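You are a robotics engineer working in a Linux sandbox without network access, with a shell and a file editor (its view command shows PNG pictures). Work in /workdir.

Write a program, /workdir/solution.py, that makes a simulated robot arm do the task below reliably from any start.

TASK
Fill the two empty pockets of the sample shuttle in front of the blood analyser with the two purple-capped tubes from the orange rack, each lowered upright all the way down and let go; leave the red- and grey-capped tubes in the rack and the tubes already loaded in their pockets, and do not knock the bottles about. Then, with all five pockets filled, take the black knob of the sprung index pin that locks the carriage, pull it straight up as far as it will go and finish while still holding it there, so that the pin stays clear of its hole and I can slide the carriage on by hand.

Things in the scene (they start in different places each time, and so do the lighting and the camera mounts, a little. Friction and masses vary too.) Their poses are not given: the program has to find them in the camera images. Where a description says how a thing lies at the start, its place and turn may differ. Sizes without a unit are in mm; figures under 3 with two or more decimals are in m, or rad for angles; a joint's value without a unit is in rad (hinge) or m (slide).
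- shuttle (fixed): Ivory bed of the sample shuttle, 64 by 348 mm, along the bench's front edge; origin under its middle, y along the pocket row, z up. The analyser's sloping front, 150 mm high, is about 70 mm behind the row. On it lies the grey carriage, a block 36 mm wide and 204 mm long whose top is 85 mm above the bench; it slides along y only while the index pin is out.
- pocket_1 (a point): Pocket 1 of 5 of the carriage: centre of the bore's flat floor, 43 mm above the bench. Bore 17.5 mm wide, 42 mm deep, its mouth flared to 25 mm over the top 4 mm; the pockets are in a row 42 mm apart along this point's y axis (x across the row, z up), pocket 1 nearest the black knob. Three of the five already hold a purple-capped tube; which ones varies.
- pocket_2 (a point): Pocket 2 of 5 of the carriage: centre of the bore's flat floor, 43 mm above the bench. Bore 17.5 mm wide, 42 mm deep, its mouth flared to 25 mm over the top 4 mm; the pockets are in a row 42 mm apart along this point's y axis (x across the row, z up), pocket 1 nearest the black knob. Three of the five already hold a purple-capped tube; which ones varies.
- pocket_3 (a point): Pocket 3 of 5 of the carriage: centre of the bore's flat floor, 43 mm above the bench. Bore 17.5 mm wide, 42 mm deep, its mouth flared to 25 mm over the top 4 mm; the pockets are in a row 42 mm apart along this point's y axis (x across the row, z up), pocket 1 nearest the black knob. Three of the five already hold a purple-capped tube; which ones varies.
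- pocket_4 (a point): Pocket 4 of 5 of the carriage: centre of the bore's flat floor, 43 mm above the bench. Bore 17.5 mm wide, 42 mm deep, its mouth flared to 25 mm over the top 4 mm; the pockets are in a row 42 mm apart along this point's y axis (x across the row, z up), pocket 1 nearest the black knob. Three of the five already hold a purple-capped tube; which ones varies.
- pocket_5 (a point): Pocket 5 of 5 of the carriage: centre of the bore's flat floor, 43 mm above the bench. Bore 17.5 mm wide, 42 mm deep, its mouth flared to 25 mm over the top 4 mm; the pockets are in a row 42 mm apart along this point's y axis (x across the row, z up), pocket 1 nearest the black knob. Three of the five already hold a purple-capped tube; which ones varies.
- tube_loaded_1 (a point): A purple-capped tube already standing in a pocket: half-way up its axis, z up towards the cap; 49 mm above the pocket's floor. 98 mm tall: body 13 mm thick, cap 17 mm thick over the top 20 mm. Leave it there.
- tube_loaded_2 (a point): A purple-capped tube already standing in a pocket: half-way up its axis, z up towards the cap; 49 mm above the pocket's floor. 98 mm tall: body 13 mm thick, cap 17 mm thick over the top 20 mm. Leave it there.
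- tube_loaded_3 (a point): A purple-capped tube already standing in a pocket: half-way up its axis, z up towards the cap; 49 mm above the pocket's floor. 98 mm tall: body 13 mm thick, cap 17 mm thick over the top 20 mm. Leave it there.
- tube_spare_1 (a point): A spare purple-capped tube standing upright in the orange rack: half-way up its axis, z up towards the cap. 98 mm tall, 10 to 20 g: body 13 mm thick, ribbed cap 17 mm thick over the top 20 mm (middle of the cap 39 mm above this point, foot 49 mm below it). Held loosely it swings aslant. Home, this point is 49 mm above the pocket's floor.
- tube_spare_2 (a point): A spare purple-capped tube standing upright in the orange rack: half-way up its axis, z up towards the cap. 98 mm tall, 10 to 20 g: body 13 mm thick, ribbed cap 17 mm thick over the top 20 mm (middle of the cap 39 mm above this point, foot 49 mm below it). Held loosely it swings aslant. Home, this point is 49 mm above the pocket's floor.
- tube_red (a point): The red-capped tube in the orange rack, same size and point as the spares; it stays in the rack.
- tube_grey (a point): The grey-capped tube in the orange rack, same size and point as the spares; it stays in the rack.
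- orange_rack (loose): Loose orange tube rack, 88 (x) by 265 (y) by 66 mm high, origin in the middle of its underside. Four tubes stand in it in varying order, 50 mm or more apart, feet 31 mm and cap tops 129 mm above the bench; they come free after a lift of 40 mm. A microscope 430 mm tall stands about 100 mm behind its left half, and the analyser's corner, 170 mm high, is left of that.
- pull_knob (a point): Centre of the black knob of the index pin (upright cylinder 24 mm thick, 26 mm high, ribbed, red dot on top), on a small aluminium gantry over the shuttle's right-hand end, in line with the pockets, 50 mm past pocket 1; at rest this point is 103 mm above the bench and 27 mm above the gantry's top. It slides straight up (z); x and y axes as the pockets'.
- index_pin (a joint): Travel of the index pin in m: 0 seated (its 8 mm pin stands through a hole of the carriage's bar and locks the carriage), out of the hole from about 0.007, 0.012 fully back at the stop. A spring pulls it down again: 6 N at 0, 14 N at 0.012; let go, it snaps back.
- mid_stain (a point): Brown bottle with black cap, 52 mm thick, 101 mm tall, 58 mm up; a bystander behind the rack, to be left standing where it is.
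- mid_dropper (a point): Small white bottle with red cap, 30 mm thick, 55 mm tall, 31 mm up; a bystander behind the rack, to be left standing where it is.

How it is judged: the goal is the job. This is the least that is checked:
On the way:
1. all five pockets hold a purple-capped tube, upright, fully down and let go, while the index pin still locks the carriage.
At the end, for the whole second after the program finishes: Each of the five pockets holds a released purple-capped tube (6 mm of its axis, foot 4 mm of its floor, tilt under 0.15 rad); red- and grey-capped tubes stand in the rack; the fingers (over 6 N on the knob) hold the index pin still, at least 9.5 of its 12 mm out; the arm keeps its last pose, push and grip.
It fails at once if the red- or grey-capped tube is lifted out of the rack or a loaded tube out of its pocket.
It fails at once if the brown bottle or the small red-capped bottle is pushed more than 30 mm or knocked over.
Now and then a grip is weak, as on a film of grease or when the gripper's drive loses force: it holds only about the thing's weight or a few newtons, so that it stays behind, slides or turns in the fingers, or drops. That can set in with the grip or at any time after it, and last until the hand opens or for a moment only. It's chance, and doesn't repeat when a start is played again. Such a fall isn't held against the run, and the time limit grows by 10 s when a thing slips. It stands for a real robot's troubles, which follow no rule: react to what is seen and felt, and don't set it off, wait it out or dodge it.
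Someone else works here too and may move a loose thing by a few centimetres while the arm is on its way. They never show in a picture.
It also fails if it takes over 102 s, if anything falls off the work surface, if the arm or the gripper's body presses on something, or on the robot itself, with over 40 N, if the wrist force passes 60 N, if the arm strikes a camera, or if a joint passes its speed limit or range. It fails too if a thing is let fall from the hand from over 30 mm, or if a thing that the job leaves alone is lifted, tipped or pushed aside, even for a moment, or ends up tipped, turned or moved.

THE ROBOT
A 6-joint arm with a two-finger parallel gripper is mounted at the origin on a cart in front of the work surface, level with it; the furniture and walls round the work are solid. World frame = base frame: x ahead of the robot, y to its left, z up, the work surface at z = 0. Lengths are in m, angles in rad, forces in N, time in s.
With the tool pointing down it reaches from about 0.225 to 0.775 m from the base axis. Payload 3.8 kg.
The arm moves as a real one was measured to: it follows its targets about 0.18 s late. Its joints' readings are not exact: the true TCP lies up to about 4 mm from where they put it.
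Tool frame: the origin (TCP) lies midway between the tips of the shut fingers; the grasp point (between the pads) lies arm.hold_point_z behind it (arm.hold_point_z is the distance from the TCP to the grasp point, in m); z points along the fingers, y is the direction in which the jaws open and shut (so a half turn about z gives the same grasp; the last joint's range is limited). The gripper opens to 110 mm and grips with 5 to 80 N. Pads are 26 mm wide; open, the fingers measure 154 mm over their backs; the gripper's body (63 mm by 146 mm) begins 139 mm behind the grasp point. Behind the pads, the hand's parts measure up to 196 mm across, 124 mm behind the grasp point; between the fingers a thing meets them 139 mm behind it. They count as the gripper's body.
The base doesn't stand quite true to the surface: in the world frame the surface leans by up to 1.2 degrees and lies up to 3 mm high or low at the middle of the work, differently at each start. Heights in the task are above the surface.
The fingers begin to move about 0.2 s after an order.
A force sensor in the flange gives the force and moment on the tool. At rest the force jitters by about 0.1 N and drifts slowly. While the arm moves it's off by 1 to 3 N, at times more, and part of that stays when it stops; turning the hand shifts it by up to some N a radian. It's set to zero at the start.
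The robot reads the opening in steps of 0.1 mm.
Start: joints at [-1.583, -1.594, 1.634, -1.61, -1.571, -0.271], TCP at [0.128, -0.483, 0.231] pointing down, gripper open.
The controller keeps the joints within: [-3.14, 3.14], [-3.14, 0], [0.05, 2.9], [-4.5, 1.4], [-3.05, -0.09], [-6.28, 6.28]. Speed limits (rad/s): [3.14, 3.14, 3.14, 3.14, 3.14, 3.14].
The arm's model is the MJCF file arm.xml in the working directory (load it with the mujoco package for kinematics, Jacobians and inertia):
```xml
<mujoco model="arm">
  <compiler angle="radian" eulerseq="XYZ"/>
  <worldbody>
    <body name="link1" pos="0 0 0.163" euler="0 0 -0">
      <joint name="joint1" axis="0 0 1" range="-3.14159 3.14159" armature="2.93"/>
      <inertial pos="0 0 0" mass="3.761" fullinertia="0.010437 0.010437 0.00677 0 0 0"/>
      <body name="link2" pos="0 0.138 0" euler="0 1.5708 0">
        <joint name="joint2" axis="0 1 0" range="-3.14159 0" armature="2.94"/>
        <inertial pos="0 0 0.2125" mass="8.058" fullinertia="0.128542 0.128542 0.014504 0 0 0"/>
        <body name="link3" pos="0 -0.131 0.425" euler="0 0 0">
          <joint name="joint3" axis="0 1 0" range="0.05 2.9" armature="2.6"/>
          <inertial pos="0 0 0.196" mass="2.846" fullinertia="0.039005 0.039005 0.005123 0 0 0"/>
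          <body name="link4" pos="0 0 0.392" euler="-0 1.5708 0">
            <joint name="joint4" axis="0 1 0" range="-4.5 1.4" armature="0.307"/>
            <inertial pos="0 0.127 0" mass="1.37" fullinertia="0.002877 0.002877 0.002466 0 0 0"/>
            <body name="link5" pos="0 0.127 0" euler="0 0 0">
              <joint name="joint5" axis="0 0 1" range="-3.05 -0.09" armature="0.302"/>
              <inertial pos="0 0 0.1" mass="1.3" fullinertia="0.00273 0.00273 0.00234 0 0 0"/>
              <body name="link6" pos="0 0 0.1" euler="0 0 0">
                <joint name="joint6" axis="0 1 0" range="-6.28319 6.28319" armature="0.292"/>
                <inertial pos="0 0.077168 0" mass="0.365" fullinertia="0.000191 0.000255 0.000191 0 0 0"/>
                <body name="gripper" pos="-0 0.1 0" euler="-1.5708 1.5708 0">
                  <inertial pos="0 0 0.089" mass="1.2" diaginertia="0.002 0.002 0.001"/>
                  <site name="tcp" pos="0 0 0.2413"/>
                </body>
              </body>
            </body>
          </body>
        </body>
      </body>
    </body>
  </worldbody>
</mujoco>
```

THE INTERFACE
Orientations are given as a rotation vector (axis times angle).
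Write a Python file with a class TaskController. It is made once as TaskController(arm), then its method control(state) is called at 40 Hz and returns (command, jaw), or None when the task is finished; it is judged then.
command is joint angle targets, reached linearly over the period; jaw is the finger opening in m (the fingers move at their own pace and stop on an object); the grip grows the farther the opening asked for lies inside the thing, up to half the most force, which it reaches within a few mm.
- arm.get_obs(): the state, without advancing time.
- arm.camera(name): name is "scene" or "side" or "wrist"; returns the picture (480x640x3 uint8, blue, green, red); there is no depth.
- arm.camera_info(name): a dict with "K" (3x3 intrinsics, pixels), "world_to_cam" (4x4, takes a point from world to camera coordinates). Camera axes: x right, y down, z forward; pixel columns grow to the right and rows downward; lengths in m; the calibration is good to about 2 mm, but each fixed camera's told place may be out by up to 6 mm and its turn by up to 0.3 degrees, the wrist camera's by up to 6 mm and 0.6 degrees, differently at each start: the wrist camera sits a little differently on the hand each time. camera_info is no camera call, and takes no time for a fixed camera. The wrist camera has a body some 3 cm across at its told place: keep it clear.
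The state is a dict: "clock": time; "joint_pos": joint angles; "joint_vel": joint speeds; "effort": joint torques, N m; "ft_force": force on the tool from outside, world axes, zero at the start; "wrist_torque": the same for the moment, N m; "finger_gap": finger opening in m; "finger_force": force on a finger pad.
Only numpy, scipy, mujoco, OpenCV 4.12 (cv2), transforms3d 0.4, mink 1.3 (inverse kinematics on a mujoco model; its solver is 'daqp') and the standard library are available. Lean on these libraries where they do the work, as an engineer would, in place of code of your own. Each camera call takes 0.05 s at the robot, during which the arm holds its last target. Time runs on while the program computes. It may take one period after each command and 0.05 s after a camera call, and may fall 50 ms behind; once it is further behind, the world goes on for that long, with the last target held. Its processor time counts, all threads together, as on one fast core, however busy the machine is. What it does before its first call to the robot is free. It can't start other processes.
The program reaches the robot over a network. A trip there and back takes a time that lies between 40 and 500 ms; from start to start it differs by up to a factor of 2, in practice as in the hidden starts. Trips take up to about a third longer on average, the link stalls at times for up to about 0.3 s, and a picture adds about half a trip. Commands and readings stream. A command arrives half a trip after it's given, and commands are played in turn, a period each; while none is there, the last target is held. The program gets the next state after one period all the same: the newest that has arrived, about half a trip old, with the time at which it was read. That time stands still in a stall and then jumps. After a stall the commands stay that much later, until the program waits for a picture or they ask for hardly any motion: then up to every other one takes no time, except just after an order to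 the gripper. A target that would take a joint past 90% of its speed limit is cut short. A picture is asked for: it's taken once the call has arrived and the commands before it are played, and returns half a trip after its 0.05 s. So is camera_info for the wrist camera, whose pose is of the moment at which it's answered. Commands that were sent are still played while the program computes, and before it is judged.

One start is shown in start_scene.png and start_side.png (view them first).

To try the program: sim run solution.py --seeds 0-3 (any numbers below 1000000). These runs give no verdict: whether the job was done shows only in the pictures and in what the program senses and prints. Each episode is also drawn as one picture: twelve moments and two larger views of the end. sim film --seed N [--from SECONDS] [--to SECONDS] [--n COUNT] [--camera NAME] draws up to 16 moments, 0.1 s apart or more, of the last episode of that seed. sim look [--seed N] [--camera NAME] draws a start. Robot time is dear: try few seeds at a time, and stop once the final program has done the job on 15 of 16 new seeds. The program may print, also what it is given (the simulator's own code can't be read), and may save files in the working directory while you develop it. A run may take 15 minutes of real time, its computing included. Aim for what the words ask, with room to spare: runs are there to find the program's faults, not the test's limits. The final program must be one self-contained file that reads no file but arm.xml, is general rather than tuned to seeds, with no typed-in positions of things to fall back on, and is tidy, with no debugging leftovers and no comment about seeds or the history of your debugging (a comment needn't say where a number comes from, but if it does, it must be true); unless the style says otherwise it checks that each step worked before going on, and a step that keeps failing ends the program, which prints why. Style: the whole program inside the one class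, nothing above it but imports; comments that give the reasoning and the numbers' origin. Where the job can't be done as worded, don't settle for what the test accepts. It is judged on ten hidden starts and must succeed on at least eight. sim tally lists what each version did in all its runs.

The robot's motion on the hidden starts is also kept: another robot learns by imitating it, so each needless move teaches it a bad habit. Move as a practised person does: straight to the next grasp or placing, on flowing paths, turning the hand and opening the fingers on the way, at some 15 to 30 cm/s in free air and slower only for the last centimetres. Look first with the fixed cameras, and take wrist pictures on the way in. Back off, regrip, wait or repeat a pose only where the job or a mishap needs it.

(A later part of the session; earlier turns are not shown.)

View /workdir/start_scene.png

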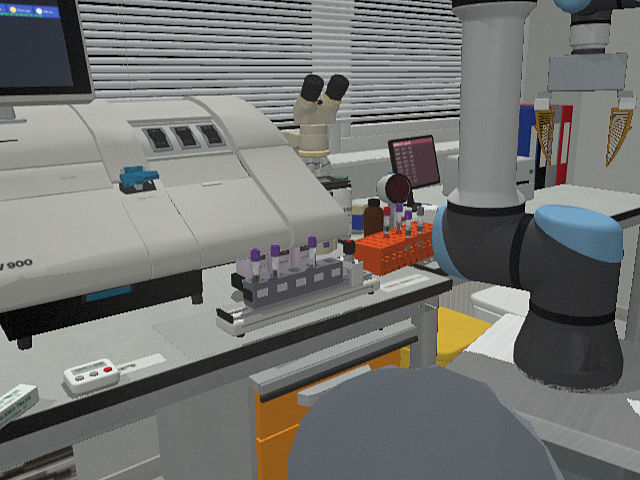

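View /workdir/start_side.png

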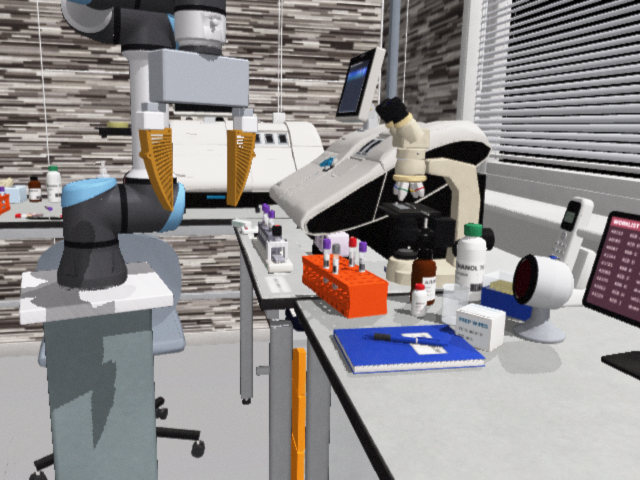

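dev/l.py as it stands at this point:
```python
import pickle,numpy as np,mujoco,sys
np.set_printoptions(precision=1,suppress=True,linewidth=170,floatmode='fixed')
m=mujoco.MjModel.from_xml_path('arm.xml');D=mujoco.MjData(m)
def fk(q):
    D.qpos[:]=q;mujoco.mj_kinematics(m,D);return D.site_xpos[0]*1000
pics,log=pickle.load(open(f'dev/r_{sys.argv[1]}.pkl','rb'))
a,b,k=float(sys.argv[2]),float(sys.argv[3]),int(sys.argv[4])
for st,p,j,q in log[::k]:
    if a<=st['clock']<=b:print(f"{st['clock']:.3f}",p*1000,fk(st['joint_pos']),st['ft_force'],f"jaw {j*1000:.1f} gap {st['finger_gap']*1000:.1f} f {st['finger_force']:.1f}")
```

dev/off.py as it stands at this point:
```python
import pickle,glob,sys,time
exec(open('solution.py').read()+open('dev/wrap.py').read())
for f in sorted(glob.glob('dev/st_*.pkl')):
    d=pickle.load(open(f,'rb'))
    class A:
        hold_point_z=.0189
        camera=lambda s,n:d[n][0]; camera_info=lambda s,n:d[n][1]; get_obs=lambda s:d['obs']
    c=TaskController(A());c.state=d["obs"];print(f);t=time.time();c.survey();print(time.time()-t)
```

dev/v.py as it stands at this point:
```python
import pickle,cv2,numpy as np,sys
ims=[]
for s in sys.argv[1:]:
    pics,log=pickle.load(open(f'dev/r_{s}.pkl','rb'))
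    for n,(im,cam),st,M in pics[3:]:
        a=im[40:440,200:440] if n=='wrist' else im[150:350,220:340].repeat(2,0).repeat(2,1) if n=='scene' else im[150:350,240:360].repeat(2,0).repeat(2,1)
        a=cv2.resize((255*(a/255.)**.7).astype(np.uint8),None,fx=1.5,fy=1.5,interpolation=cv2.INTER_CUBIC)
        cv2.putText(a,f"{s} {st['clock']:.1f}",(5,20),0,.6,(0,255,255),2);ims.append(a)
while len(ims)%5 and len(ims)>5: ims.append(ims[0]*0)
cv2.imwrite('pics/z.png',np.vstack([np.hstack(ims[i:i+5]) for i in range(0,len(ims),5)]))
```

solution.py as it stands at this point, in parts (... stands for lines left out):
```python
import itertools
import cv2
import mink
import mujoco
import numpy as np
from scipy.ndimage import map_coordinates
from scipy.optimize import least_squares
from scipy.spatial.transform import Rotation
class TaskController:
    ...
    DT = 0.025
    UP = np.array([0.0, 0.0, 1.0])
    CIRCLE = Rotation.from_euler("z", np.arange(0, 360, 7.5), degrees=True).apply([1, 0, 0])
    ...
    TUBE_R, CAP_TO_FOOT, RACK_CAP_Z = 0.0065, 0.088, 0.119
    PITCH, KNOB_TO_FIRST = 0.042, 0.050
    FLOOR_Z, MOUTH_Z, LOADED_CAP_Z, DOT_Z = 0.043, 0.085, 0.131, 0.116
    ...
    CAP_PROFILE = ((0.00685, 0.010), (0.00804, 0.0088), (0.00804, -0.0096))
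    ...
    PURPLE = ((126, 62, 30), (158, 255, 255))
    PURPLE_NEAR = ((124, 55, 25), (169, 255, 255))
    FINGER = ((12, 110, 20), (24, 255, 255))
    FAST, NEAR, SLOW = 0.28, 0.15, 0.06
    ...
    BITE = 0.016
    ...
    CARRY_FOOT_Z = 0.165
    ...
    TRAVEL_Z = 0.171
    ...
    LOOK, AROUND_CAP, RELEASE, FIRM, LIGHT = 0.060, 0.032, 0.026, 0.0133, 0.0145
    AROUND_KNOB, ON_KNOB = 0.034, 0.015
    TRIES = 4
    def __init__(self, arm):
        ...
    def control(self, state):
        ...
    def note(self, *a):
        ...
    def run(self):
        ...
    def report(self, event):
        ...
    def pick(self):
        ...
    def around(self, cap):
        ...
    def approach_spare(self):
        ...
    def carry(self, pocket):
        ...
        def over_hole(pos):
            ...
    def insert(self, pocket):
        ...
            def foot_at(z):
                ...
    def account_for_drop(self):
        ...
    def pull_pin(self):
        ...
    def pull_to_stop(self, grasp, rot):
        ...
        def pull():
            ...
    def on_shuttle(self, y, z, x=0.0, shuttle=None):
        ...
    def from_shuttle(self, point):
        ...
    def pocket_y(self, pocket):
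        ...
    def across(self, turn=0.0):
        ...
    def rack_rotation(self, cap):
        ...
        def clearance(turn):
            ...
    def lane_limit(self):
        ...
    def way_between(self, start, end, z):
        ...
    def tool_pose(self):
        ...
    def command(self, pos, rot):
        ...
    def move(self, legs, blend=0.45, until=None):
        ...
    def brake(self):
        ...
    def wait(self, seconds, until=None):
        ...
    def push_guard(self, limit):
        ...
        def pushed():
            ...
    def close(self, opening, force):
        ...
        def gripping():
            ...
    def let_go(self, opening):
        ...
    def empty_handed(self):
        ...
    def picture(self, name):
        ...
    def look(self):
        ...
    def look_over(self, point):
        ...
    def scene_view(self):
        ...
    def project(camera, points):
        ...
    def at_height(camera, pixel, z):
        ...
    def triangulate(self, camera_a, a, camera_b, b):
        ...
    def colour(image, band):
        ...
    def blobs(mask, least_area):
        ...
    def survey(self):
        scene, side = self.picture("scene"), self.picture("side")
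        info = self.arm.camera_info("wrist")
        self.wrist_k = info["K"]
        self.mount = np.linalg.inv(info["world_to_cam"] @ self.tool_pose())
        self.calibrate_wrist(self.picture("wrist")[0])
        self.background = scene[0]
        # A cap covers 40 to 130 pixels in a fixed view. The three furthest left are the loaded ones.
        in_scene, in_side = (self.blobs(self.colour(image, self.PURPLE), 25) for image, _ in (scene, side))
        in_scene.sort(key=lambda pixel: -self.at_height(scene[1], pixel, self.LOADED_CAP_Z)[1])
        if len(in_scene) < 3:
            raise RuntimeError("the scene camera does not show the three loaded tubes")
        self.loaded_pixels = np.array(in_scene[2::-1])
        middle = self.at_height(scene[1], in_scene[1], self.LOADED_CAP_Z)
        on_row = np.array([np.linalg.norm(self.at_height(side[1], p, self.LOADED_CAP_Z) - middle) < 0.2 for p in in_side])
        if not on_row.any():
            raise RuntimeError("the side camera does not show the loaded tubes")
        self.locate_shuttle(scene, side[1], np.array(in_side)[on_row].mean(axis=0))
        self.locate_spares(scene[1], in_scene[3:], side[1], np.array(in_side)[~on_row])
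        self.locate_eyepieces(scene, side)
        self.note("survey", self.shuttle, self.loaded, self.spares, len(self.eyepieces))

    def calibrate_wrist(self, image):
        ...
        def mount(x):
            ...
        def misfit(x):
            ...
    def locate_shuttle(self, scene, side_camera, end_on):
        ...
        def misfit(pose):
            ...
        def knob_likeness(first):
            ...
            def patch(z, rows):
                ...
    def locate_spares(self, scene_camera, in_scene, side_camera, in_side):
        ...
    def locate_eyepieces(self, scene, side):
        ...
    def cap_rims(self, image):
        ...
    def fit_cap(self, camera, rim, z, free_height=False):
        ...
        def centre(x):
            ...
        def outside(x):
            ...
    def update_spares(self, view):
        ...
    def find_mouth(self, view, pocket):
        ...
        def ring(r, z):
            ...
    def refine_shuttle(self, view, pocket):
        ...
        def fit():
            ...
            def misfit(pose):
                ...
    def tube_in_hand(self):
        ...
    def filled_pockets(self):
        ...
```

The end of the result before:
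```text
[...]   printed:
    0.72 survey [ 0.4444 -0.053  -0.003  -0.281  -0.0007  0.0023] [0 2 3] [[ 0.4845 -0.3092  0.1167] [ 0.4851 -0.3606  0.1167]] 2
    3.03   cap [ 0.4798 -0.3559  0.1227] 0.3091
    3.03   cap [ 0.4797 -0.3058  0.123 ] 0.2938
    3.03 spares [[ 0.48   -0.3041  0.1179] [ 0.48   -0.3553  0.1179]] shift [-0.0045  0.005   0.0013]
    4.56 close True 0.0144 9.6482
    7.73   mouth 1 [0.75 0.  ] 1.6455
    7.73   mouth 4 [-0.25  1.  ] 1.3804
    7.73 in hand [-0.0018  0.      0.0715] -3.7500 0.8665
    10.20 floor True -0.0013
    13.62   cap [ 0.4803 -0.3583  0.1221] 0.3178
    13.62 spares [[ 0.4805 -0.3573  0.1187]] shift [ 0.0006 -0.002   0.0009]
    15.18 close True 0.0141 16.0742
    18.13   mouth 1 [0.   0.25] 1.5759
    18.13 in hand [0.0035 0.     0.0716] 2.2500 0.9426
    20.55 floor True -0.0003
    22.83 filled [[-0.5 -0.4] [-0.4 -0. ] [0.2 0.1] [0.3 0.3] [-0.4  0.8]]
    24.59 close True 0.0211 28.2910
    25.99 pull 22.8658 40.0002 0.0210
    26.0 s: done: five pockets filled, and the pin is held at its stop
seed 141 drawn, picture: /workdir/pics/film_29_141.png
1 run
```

```bash
cd /workdir; python dev/l.py 126 12.2 19.5 8; python dev/l.py 126 27 30.2 6; python dev/l.py 137 17.2 18.2 3; sim film --seed 126 --from 12.4 --to 19.4 --n 9 --camera side; sed -i 's/self.spares, len(self.eyepieces))/self.spares, self.eyepieces)/' solution.py; python dev/off.py | grep survey | sed 's/.*\]\] \[\[/[[/'
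```

```bash
cd /workdir; ls -t pics | head -2; cp pics/$(ls -t pics | grep part | head -1) pics/w.png; python dev/v.py 126 137
```

View /workdir/pics/w.png

View /workdir/pics/z.png

```text
12.292 [ 504.4 -297.2  171.3] [ 418.2 -235.3  171.5] [-2.0  0.1  0.2] jaw 60.0 gap 60.0 f 0.0
12.492 [ 541.5 -310.3  171.9] [ 450.4 -269.2  171.8] [-0.7 -0.4 -0.4] jaw 60.0 gap 60.0 f 0.0
12.692 [ 565.5 -318.7  172.2] [ 492.9 -292.0  171.8] [-1.0 -0.4 -0.9] jaw 60.0 gap 60.0 f 0.0
12.892 [ 567.6 -319.4  172.3] [ 531.3 -306.9  172.1] [-0.1  0.2  0.9] jaw 60.0 gap 60.0 f 0.0
13.092 [ 567.6 -319.4  172.2] [ 558.8 -316.5  172.2] [ 0.4 -0.2  0.7] jaw 32.0 gap 60.0 f 0.0
13.542 [ 567.9 -319.6  165.2] [ 567.5 -319.4  172.2] [-1.1 -0.3  0.3] jaw 32.0 gap 60.0 f 0.0
13.742 [ 568.7 -320.2  141.3] [ 567.7 -319.5  170.9] [-1.0  0.0  0.6] jaw 32.0 gap 48.4 f 0.0
13.942 [ 568.9 -320.3  120.7] [ 568.4 -320.0  156.7] [-0.5  0.0  1.7] jaw 32.0 gap 32.2 f 0.0
14.142 [ 568.9 -320.3  107.9] [ 568.8 -320.3  134.6] [-1.8 -0.4 -1.1] jaw 32.0 gap 32.1 f 0.0
14.342 [ 568.9 -320.3  105.9] [ 568.8 -320.3  116.3] [-0.5 -1.0 -0.4] jaw 32.0 gap 32.1 f 0.0
14.542 [ 568.9 -320.3  105.9] [ 568.8 -320.3  107.6] [-1.0 -0.8  0.3] jaw 13.3 gap 32.1 f 0.0
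14.742 [ 568.9 -320.3  105.9] [ 568.8 -320.3  106.1] [-0.5 -0.1  0.7] jaw 13.3 gap 31.4 f 0.0
14.942 [ 568.9 -320.3  106.1] [ 568.9 -320.3  105.9] [-0.7 -0.4  0.7] jaw 13.3 gap 14.0 f 19.5
15.142 [ 568.9 -320.3  118.3] [ 568.9 -320.3  105.9] [-0.9 -0.2  0.7] jaw 13.3 gap 13.8 f 22.6
15.342 [ 568.9 -320.3  146.4] [ 568.7 -320.2  109.2] [-0.9 -1.2 -0.9] jaw 13.3 gap 16.0 f 1.1
15.542 [ 568.9 -320.3  149.8] [ 568.9 -320.3  128.7] [-1.5 -0.2  0.2] jaw 13.3 gap 13.6 f 11.7
15.742 [ 568.9 -320.3  143.8] [ 569.1 -320.5  146.8] [-0.9 -0.5 -0.2] jaw 13.3 gap 13.6 f 12.1
15.942 [ 568.9 -320.3  132.0] [ 568.9 -320.4  147.8] [-0.9 -0.2  0.4] jaw 13.3 gap 13.6 f 12.1
16.142 [ 568.9 -320.3  120.0] [ 568.9 -320.3  139.7] [-0.3 -0.8  0.4] jaw 13.3 gap 13.6 f 12.1
16.342 [ 568.9 -320.3  109.2] [ 568.9 -320.3  128.2] [-0.9  0.2 -0.0] jaw 13.3 gap 13.6 f 12.1
16.542 [ 568.9 -320.3  105.9] [ 568.9 -320.3  116.4] [-1.0 -0.6  0.3] jaw 13.3 gap 13.6 f 12.1
16.742 [ 568.9 -320.3  105.9] [ 569.6 -320.9  109.6] [-2.0  0.4 20.9] jaw 32.0 gap 13.6 f 12.1
16.942 [ 568.9 -320.3  105.9] [ 569.9 -321.2  108.7] [-2.5  1.2 25.5] jaw 32.0 gap 13.6 f 12.1
17.142 [ 568.9 -320.3  105.9] [ 568.8 -320.3  106.0] [-0.7 -0.3  0.2] jaw 13.3 gap 31.0 f 0.0
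17.342 [ 568.9 -320.3  105.9] [ 568.9 -320.3  105.9] [-0.7 -0.4  0.3] jaw 13.3 gap 31.9 f 0.0
17.542 [ 568.9 -320.3  105.9] [ 568.9 -320.3  105.9] [-0.7 -0.3  0.3] jaw 13.3 gap 15.1 f 4.1
17.742 [ 568.9 -320.3  109.2] [ 568.9 -320.3  105.9] [-0.7 -0.6  0.3] jaw 13.3 gap 13.6 f 12.0
17.942 [ 568.9 -320.3  132.8] [ 568.8 -320.3  106.3] [-1.2 -0.7 -0.4] jaw 13.3 gap 13.6 f 12.1
18.142 [ 568.9 -320.3  176.6] [ 568.7 -320.2  116.6] [-0.6  0.4 -0.8] jaw 13.3 gap 13.6 f 12.1
18.342 [ 563.1 -318.3  223.6] [ 569.0 -320.4  146.6] [-0.0  0.3 -1.2] jaw 13.3 gap 13.6 f 12.1
18.542 [ 532.3 -307.6  233.7] [ 568.3 -320.4  193.5] [-1.5 -0.3  0.3] jaw 13.3 gap 13.6 f 12.1
18.742 [ 493.7 -293.3  233.7] [ 552.9 -315.0  226.1] [1.8 0.3 0.6] jaw 13.3 gap 13.6 f 12.1
18.942 [ 447.9 -270.5  233.7] [ 519.6 -303.4  233.2] [ 0.7 -1.3  0.5] jaw 13.3 gap 13.6 f 12.1
19.142 [ 412.8 -237.4  233.7] [ 479.0 -286.4  234.2] [-0.7 -1.2 -0.6] jaw 13.3 gap 13.6 f 12.1
19.342 [ 418.4 -186.2  233.7] [ 434.8 -260.6  234.5] [ 0.3 -2.3 -0.5] jaw 13.3 gap 13.6 f 12.1
27.108 [ 424.7 -171.9   88.6] [ 424.6 -171.9   88.7] [-0.8 -0.3  0.5] jaw 15.0 gap 29.2 f 0.0
27.258 [ 424.7 -171.9   88.8] [ 424.5 -171.5   88.5] [-3.0  3.5  3.3] jaw 15.0 gap 19.2 f 40.0
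27.408 [ 424.7 -171.9   91.1] [ 424.5 -171.5   88.6] [-3.4  3.3  3.6] jaw 15.0 gap 19.2 f 40.0
27.558 [ 424.7 -171.9   95.3] [ 424.5 -171.4   88.7] [-2.0  2.3 -0.9] jaw 15.0 gap 19.2 f 40.0
27.708 [ 424.7 -171.9   99.6] [ 424.4 -171.3   90.2] [-0.1  1.5 -7.4] jaw 15.0 gap 19.2 f 40.0
27.858 [ 424.7 -171.9  102.1] [ 424.3 -171.2   93.8] [ 0.8  2.0 -9.6] jaw 15.0 gap 19.2 f 40.0
28.008 [ 424.7 -171.9  102.4] [ 424.3 -171.1   97.7] [  1.4   1.5 -11.3] jaw 15.0 gap 19.2 f 40.0
28.158 [ 424.7 -171.9  102.4] [ 424.3 -171.1  100.3] [  1.8   1.7 -13.6] jaw 15.0 gap 19.2 f 40.0
28.308 [ 424.7 -171.9  102.4] [ 424.3 -171.0  101.2] [  2.1   1.4 -14.1] jaw 15.0 gap 19.2 f 40.0
28.458 [ 424.7 -171.9  102.4] [ 424.3 -171.0  101.4] [  2.5   1.1 -15.2] jaw 15.0 gap 19.2 f 40.0
28.608 [ 424.7 -171.9  102.4] [ 424.3 -171.0  101.4] [  2.9   1.1 -15.4] jaw 15.0 gap 19.2 f 40.0
28.758 [ 424.7 -171.9  102.4] [ 424.3 -171.0  101.4] [  2.6   1.2 -15.4] jaw 15.0 gap 19.2 f 40.0
28.908 [ 424.7 -171.9  102.4] [ 424.3 -171.0  101.4] [  2.9   1.6 -15.4] jaw 15.0 gap 19.2 f 40.0
29.058 [ 424.7 -171.9  102.7] [ 424.3 -171.0  101.4] [  3.0   1.2 -15.7] jaw 15.0 gap 19.2 f 40.0
29.208 [ 424.7 -171.9  103.1] [ 424.3 -171.0  101.4] [  2.9   1.3 -15.9] jaw 15.0 gap 19.2 f 40.0
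29.358 [ 424.7 -171.9  102.7] [ 424.3 -171.0  101.5] [  3.5   0.9 -19.0] jaw 15.0 gap 19.2 f 40.0
29.508 [ 424.7 -171.9  102.7] [ 424.2 -170.9  101.7] [  4.7   0.2 -22.7] jaw 15.0 gap 19.2 f 40.0
29.658 [ 424.7 -171.9  102.7] [ 424.2 -170.9  101.6] [  3.7   0.3 -20.3] jaw 15.0 gap 19.2 f 40.0
29.808 [ 424.7 -171.9  102.7] [ 424.2 -171.0  101.5] [  3.7   0.5 -19.7] jaw 15.0 gap 19.2 f 40.0
29.958 [ 424.7 -171.9  102.7] [ 424.2 -171.0  101.5] [  3.9   0.6 -19.4] jaw 15.0 gap 19.2 f 40.0
17.217 [460.4  -6.3 148.9] [460.5  -6.2 173.8] [ 0.7 -1.6  0.1] jaw 13.3 gap 13.8 f 22.6
17.292 [460.4  -6.3 144.4] [460.4  -6.3 165.6] [ 1.2 -1.4 -0.6] jaw 13.3 gap 13.8 f 22.6
17.367 [460.4  -6.3 139.9] [460.4  -6.3 158.9] [ 1.0 -2.0 -0.2] jaw 13.3 gap 13.8 f 22.6
17.442 [460.4  -6.3 135.4] [460.4  -6.3 153.4] [ 1.2 -1.7 -0.2] jaw 14.5 gap 13.8 f 22.6
17.517 [460.5  -6.3 134.0] [460.7  -6.3 148.7] [ 0.1 -0.5  0.5] jaw 13.3 gap 13.8 f 22.6
17.592 [460.5  -6.3 135.1] [460.5  -6.2 143.8] [ 0.9 -1.4  0.6] jaw 13.3 gap 13.8 f 22.6
17.667 [460.4  -6.3 138.9] [460.4  -6.2 139.3] [ 1.0 -2.4  0.2] jaw 13.3 gap 13.8 f 22.6
17.742 [460.4  -6.3 146.3] [460.4  -6.2 136.5] [ 1.8 -1.7 -0.0] jaw 13.3 gap 14.4 f 11.4
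17.817 [460.4  -6.3 156.5] [460.3  -6.2 135.8] [ 1.4 -2.0 -0.6] jaw 13.3 gap 14.1 f 16.3
17.892 [460.4  -6.3 167.6] [460.3  -6.2 137.7] [ 1.0 -2.3 -0.9] jaw 13.3 gap 13.8 f 22.0
17.967 [460.3  -6.3 178.9] [460.3  -6.2 142.5] [ 1.9 -2.0 -0.9] jaw 13.3 gap 13.8 f 22.5
18.042 [460.3  -6.3 190.1] [460.3  -6.2 150.2] [ 1.5 -2.0 -1.3] jaw 13.3 gap 13.8 f 22.6
18.117 [460.3  -6.3 201.4] [460.4  -6.3 159.7] [ 1.8 -1.9 -0.3] jaw 13.3 gap 13.8 f 22.6
18.192 [460.2  -6.3 212.4] [460.5  -6.4 170.2] [ 2.1 -1.5  0.1] jaw 13.3 gap 13.8 f 22.6
picture: /workdir/pics/part_2_126.png
[[ 0.6541 -0.2388  0.4045] [ 0.6192 -0.2881  0.4028]]
[[ 0.6605 -0.2294  0.4079] [ 0.6254 -0.2791  0.4069]]
[[ 0.6539 -0.2237  0.408 ] [ 0.6194 -0.273   0.4076]]
[[ 0.7251 -0.3253  0.425 ] [ 0.6471 -0.2197  0.4123] [ 0.6846 -0.3746  0.4235] [ 0.6136 -0.2697  0.4115]]
[[ 0.6559 -0.2312  0.4036] [ 0.6213 -0.2816  0.4023]]
[[ 0.6641 -0.2222  0.41  ] [ 0.7185 -0.2946  0.4059] [ 0.6297 -0.2711  0.4104] [ 0.6792 -0.3432  0.4065]]
[[ 0.7408 -0.3315  0.4134] [ 0.6617 -0.2263  0.4087] [ 0.7207 -0.3039  0.4023] [ 0.7    -0.3807  0.4113] [ 0.6279 -0.2763  0.4069] [ 0.6817 -0.3534  0.4008]]
[[ 0.6492 -0.2323  0.4064] [ 0.6147 -0.2824  0.4039]]
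[[ 0.6587 -0.2237  0.4034] [ 0.6251 -0.2736  0.4034]]
```

```text
part_2_126.png
film_29_141.png
```

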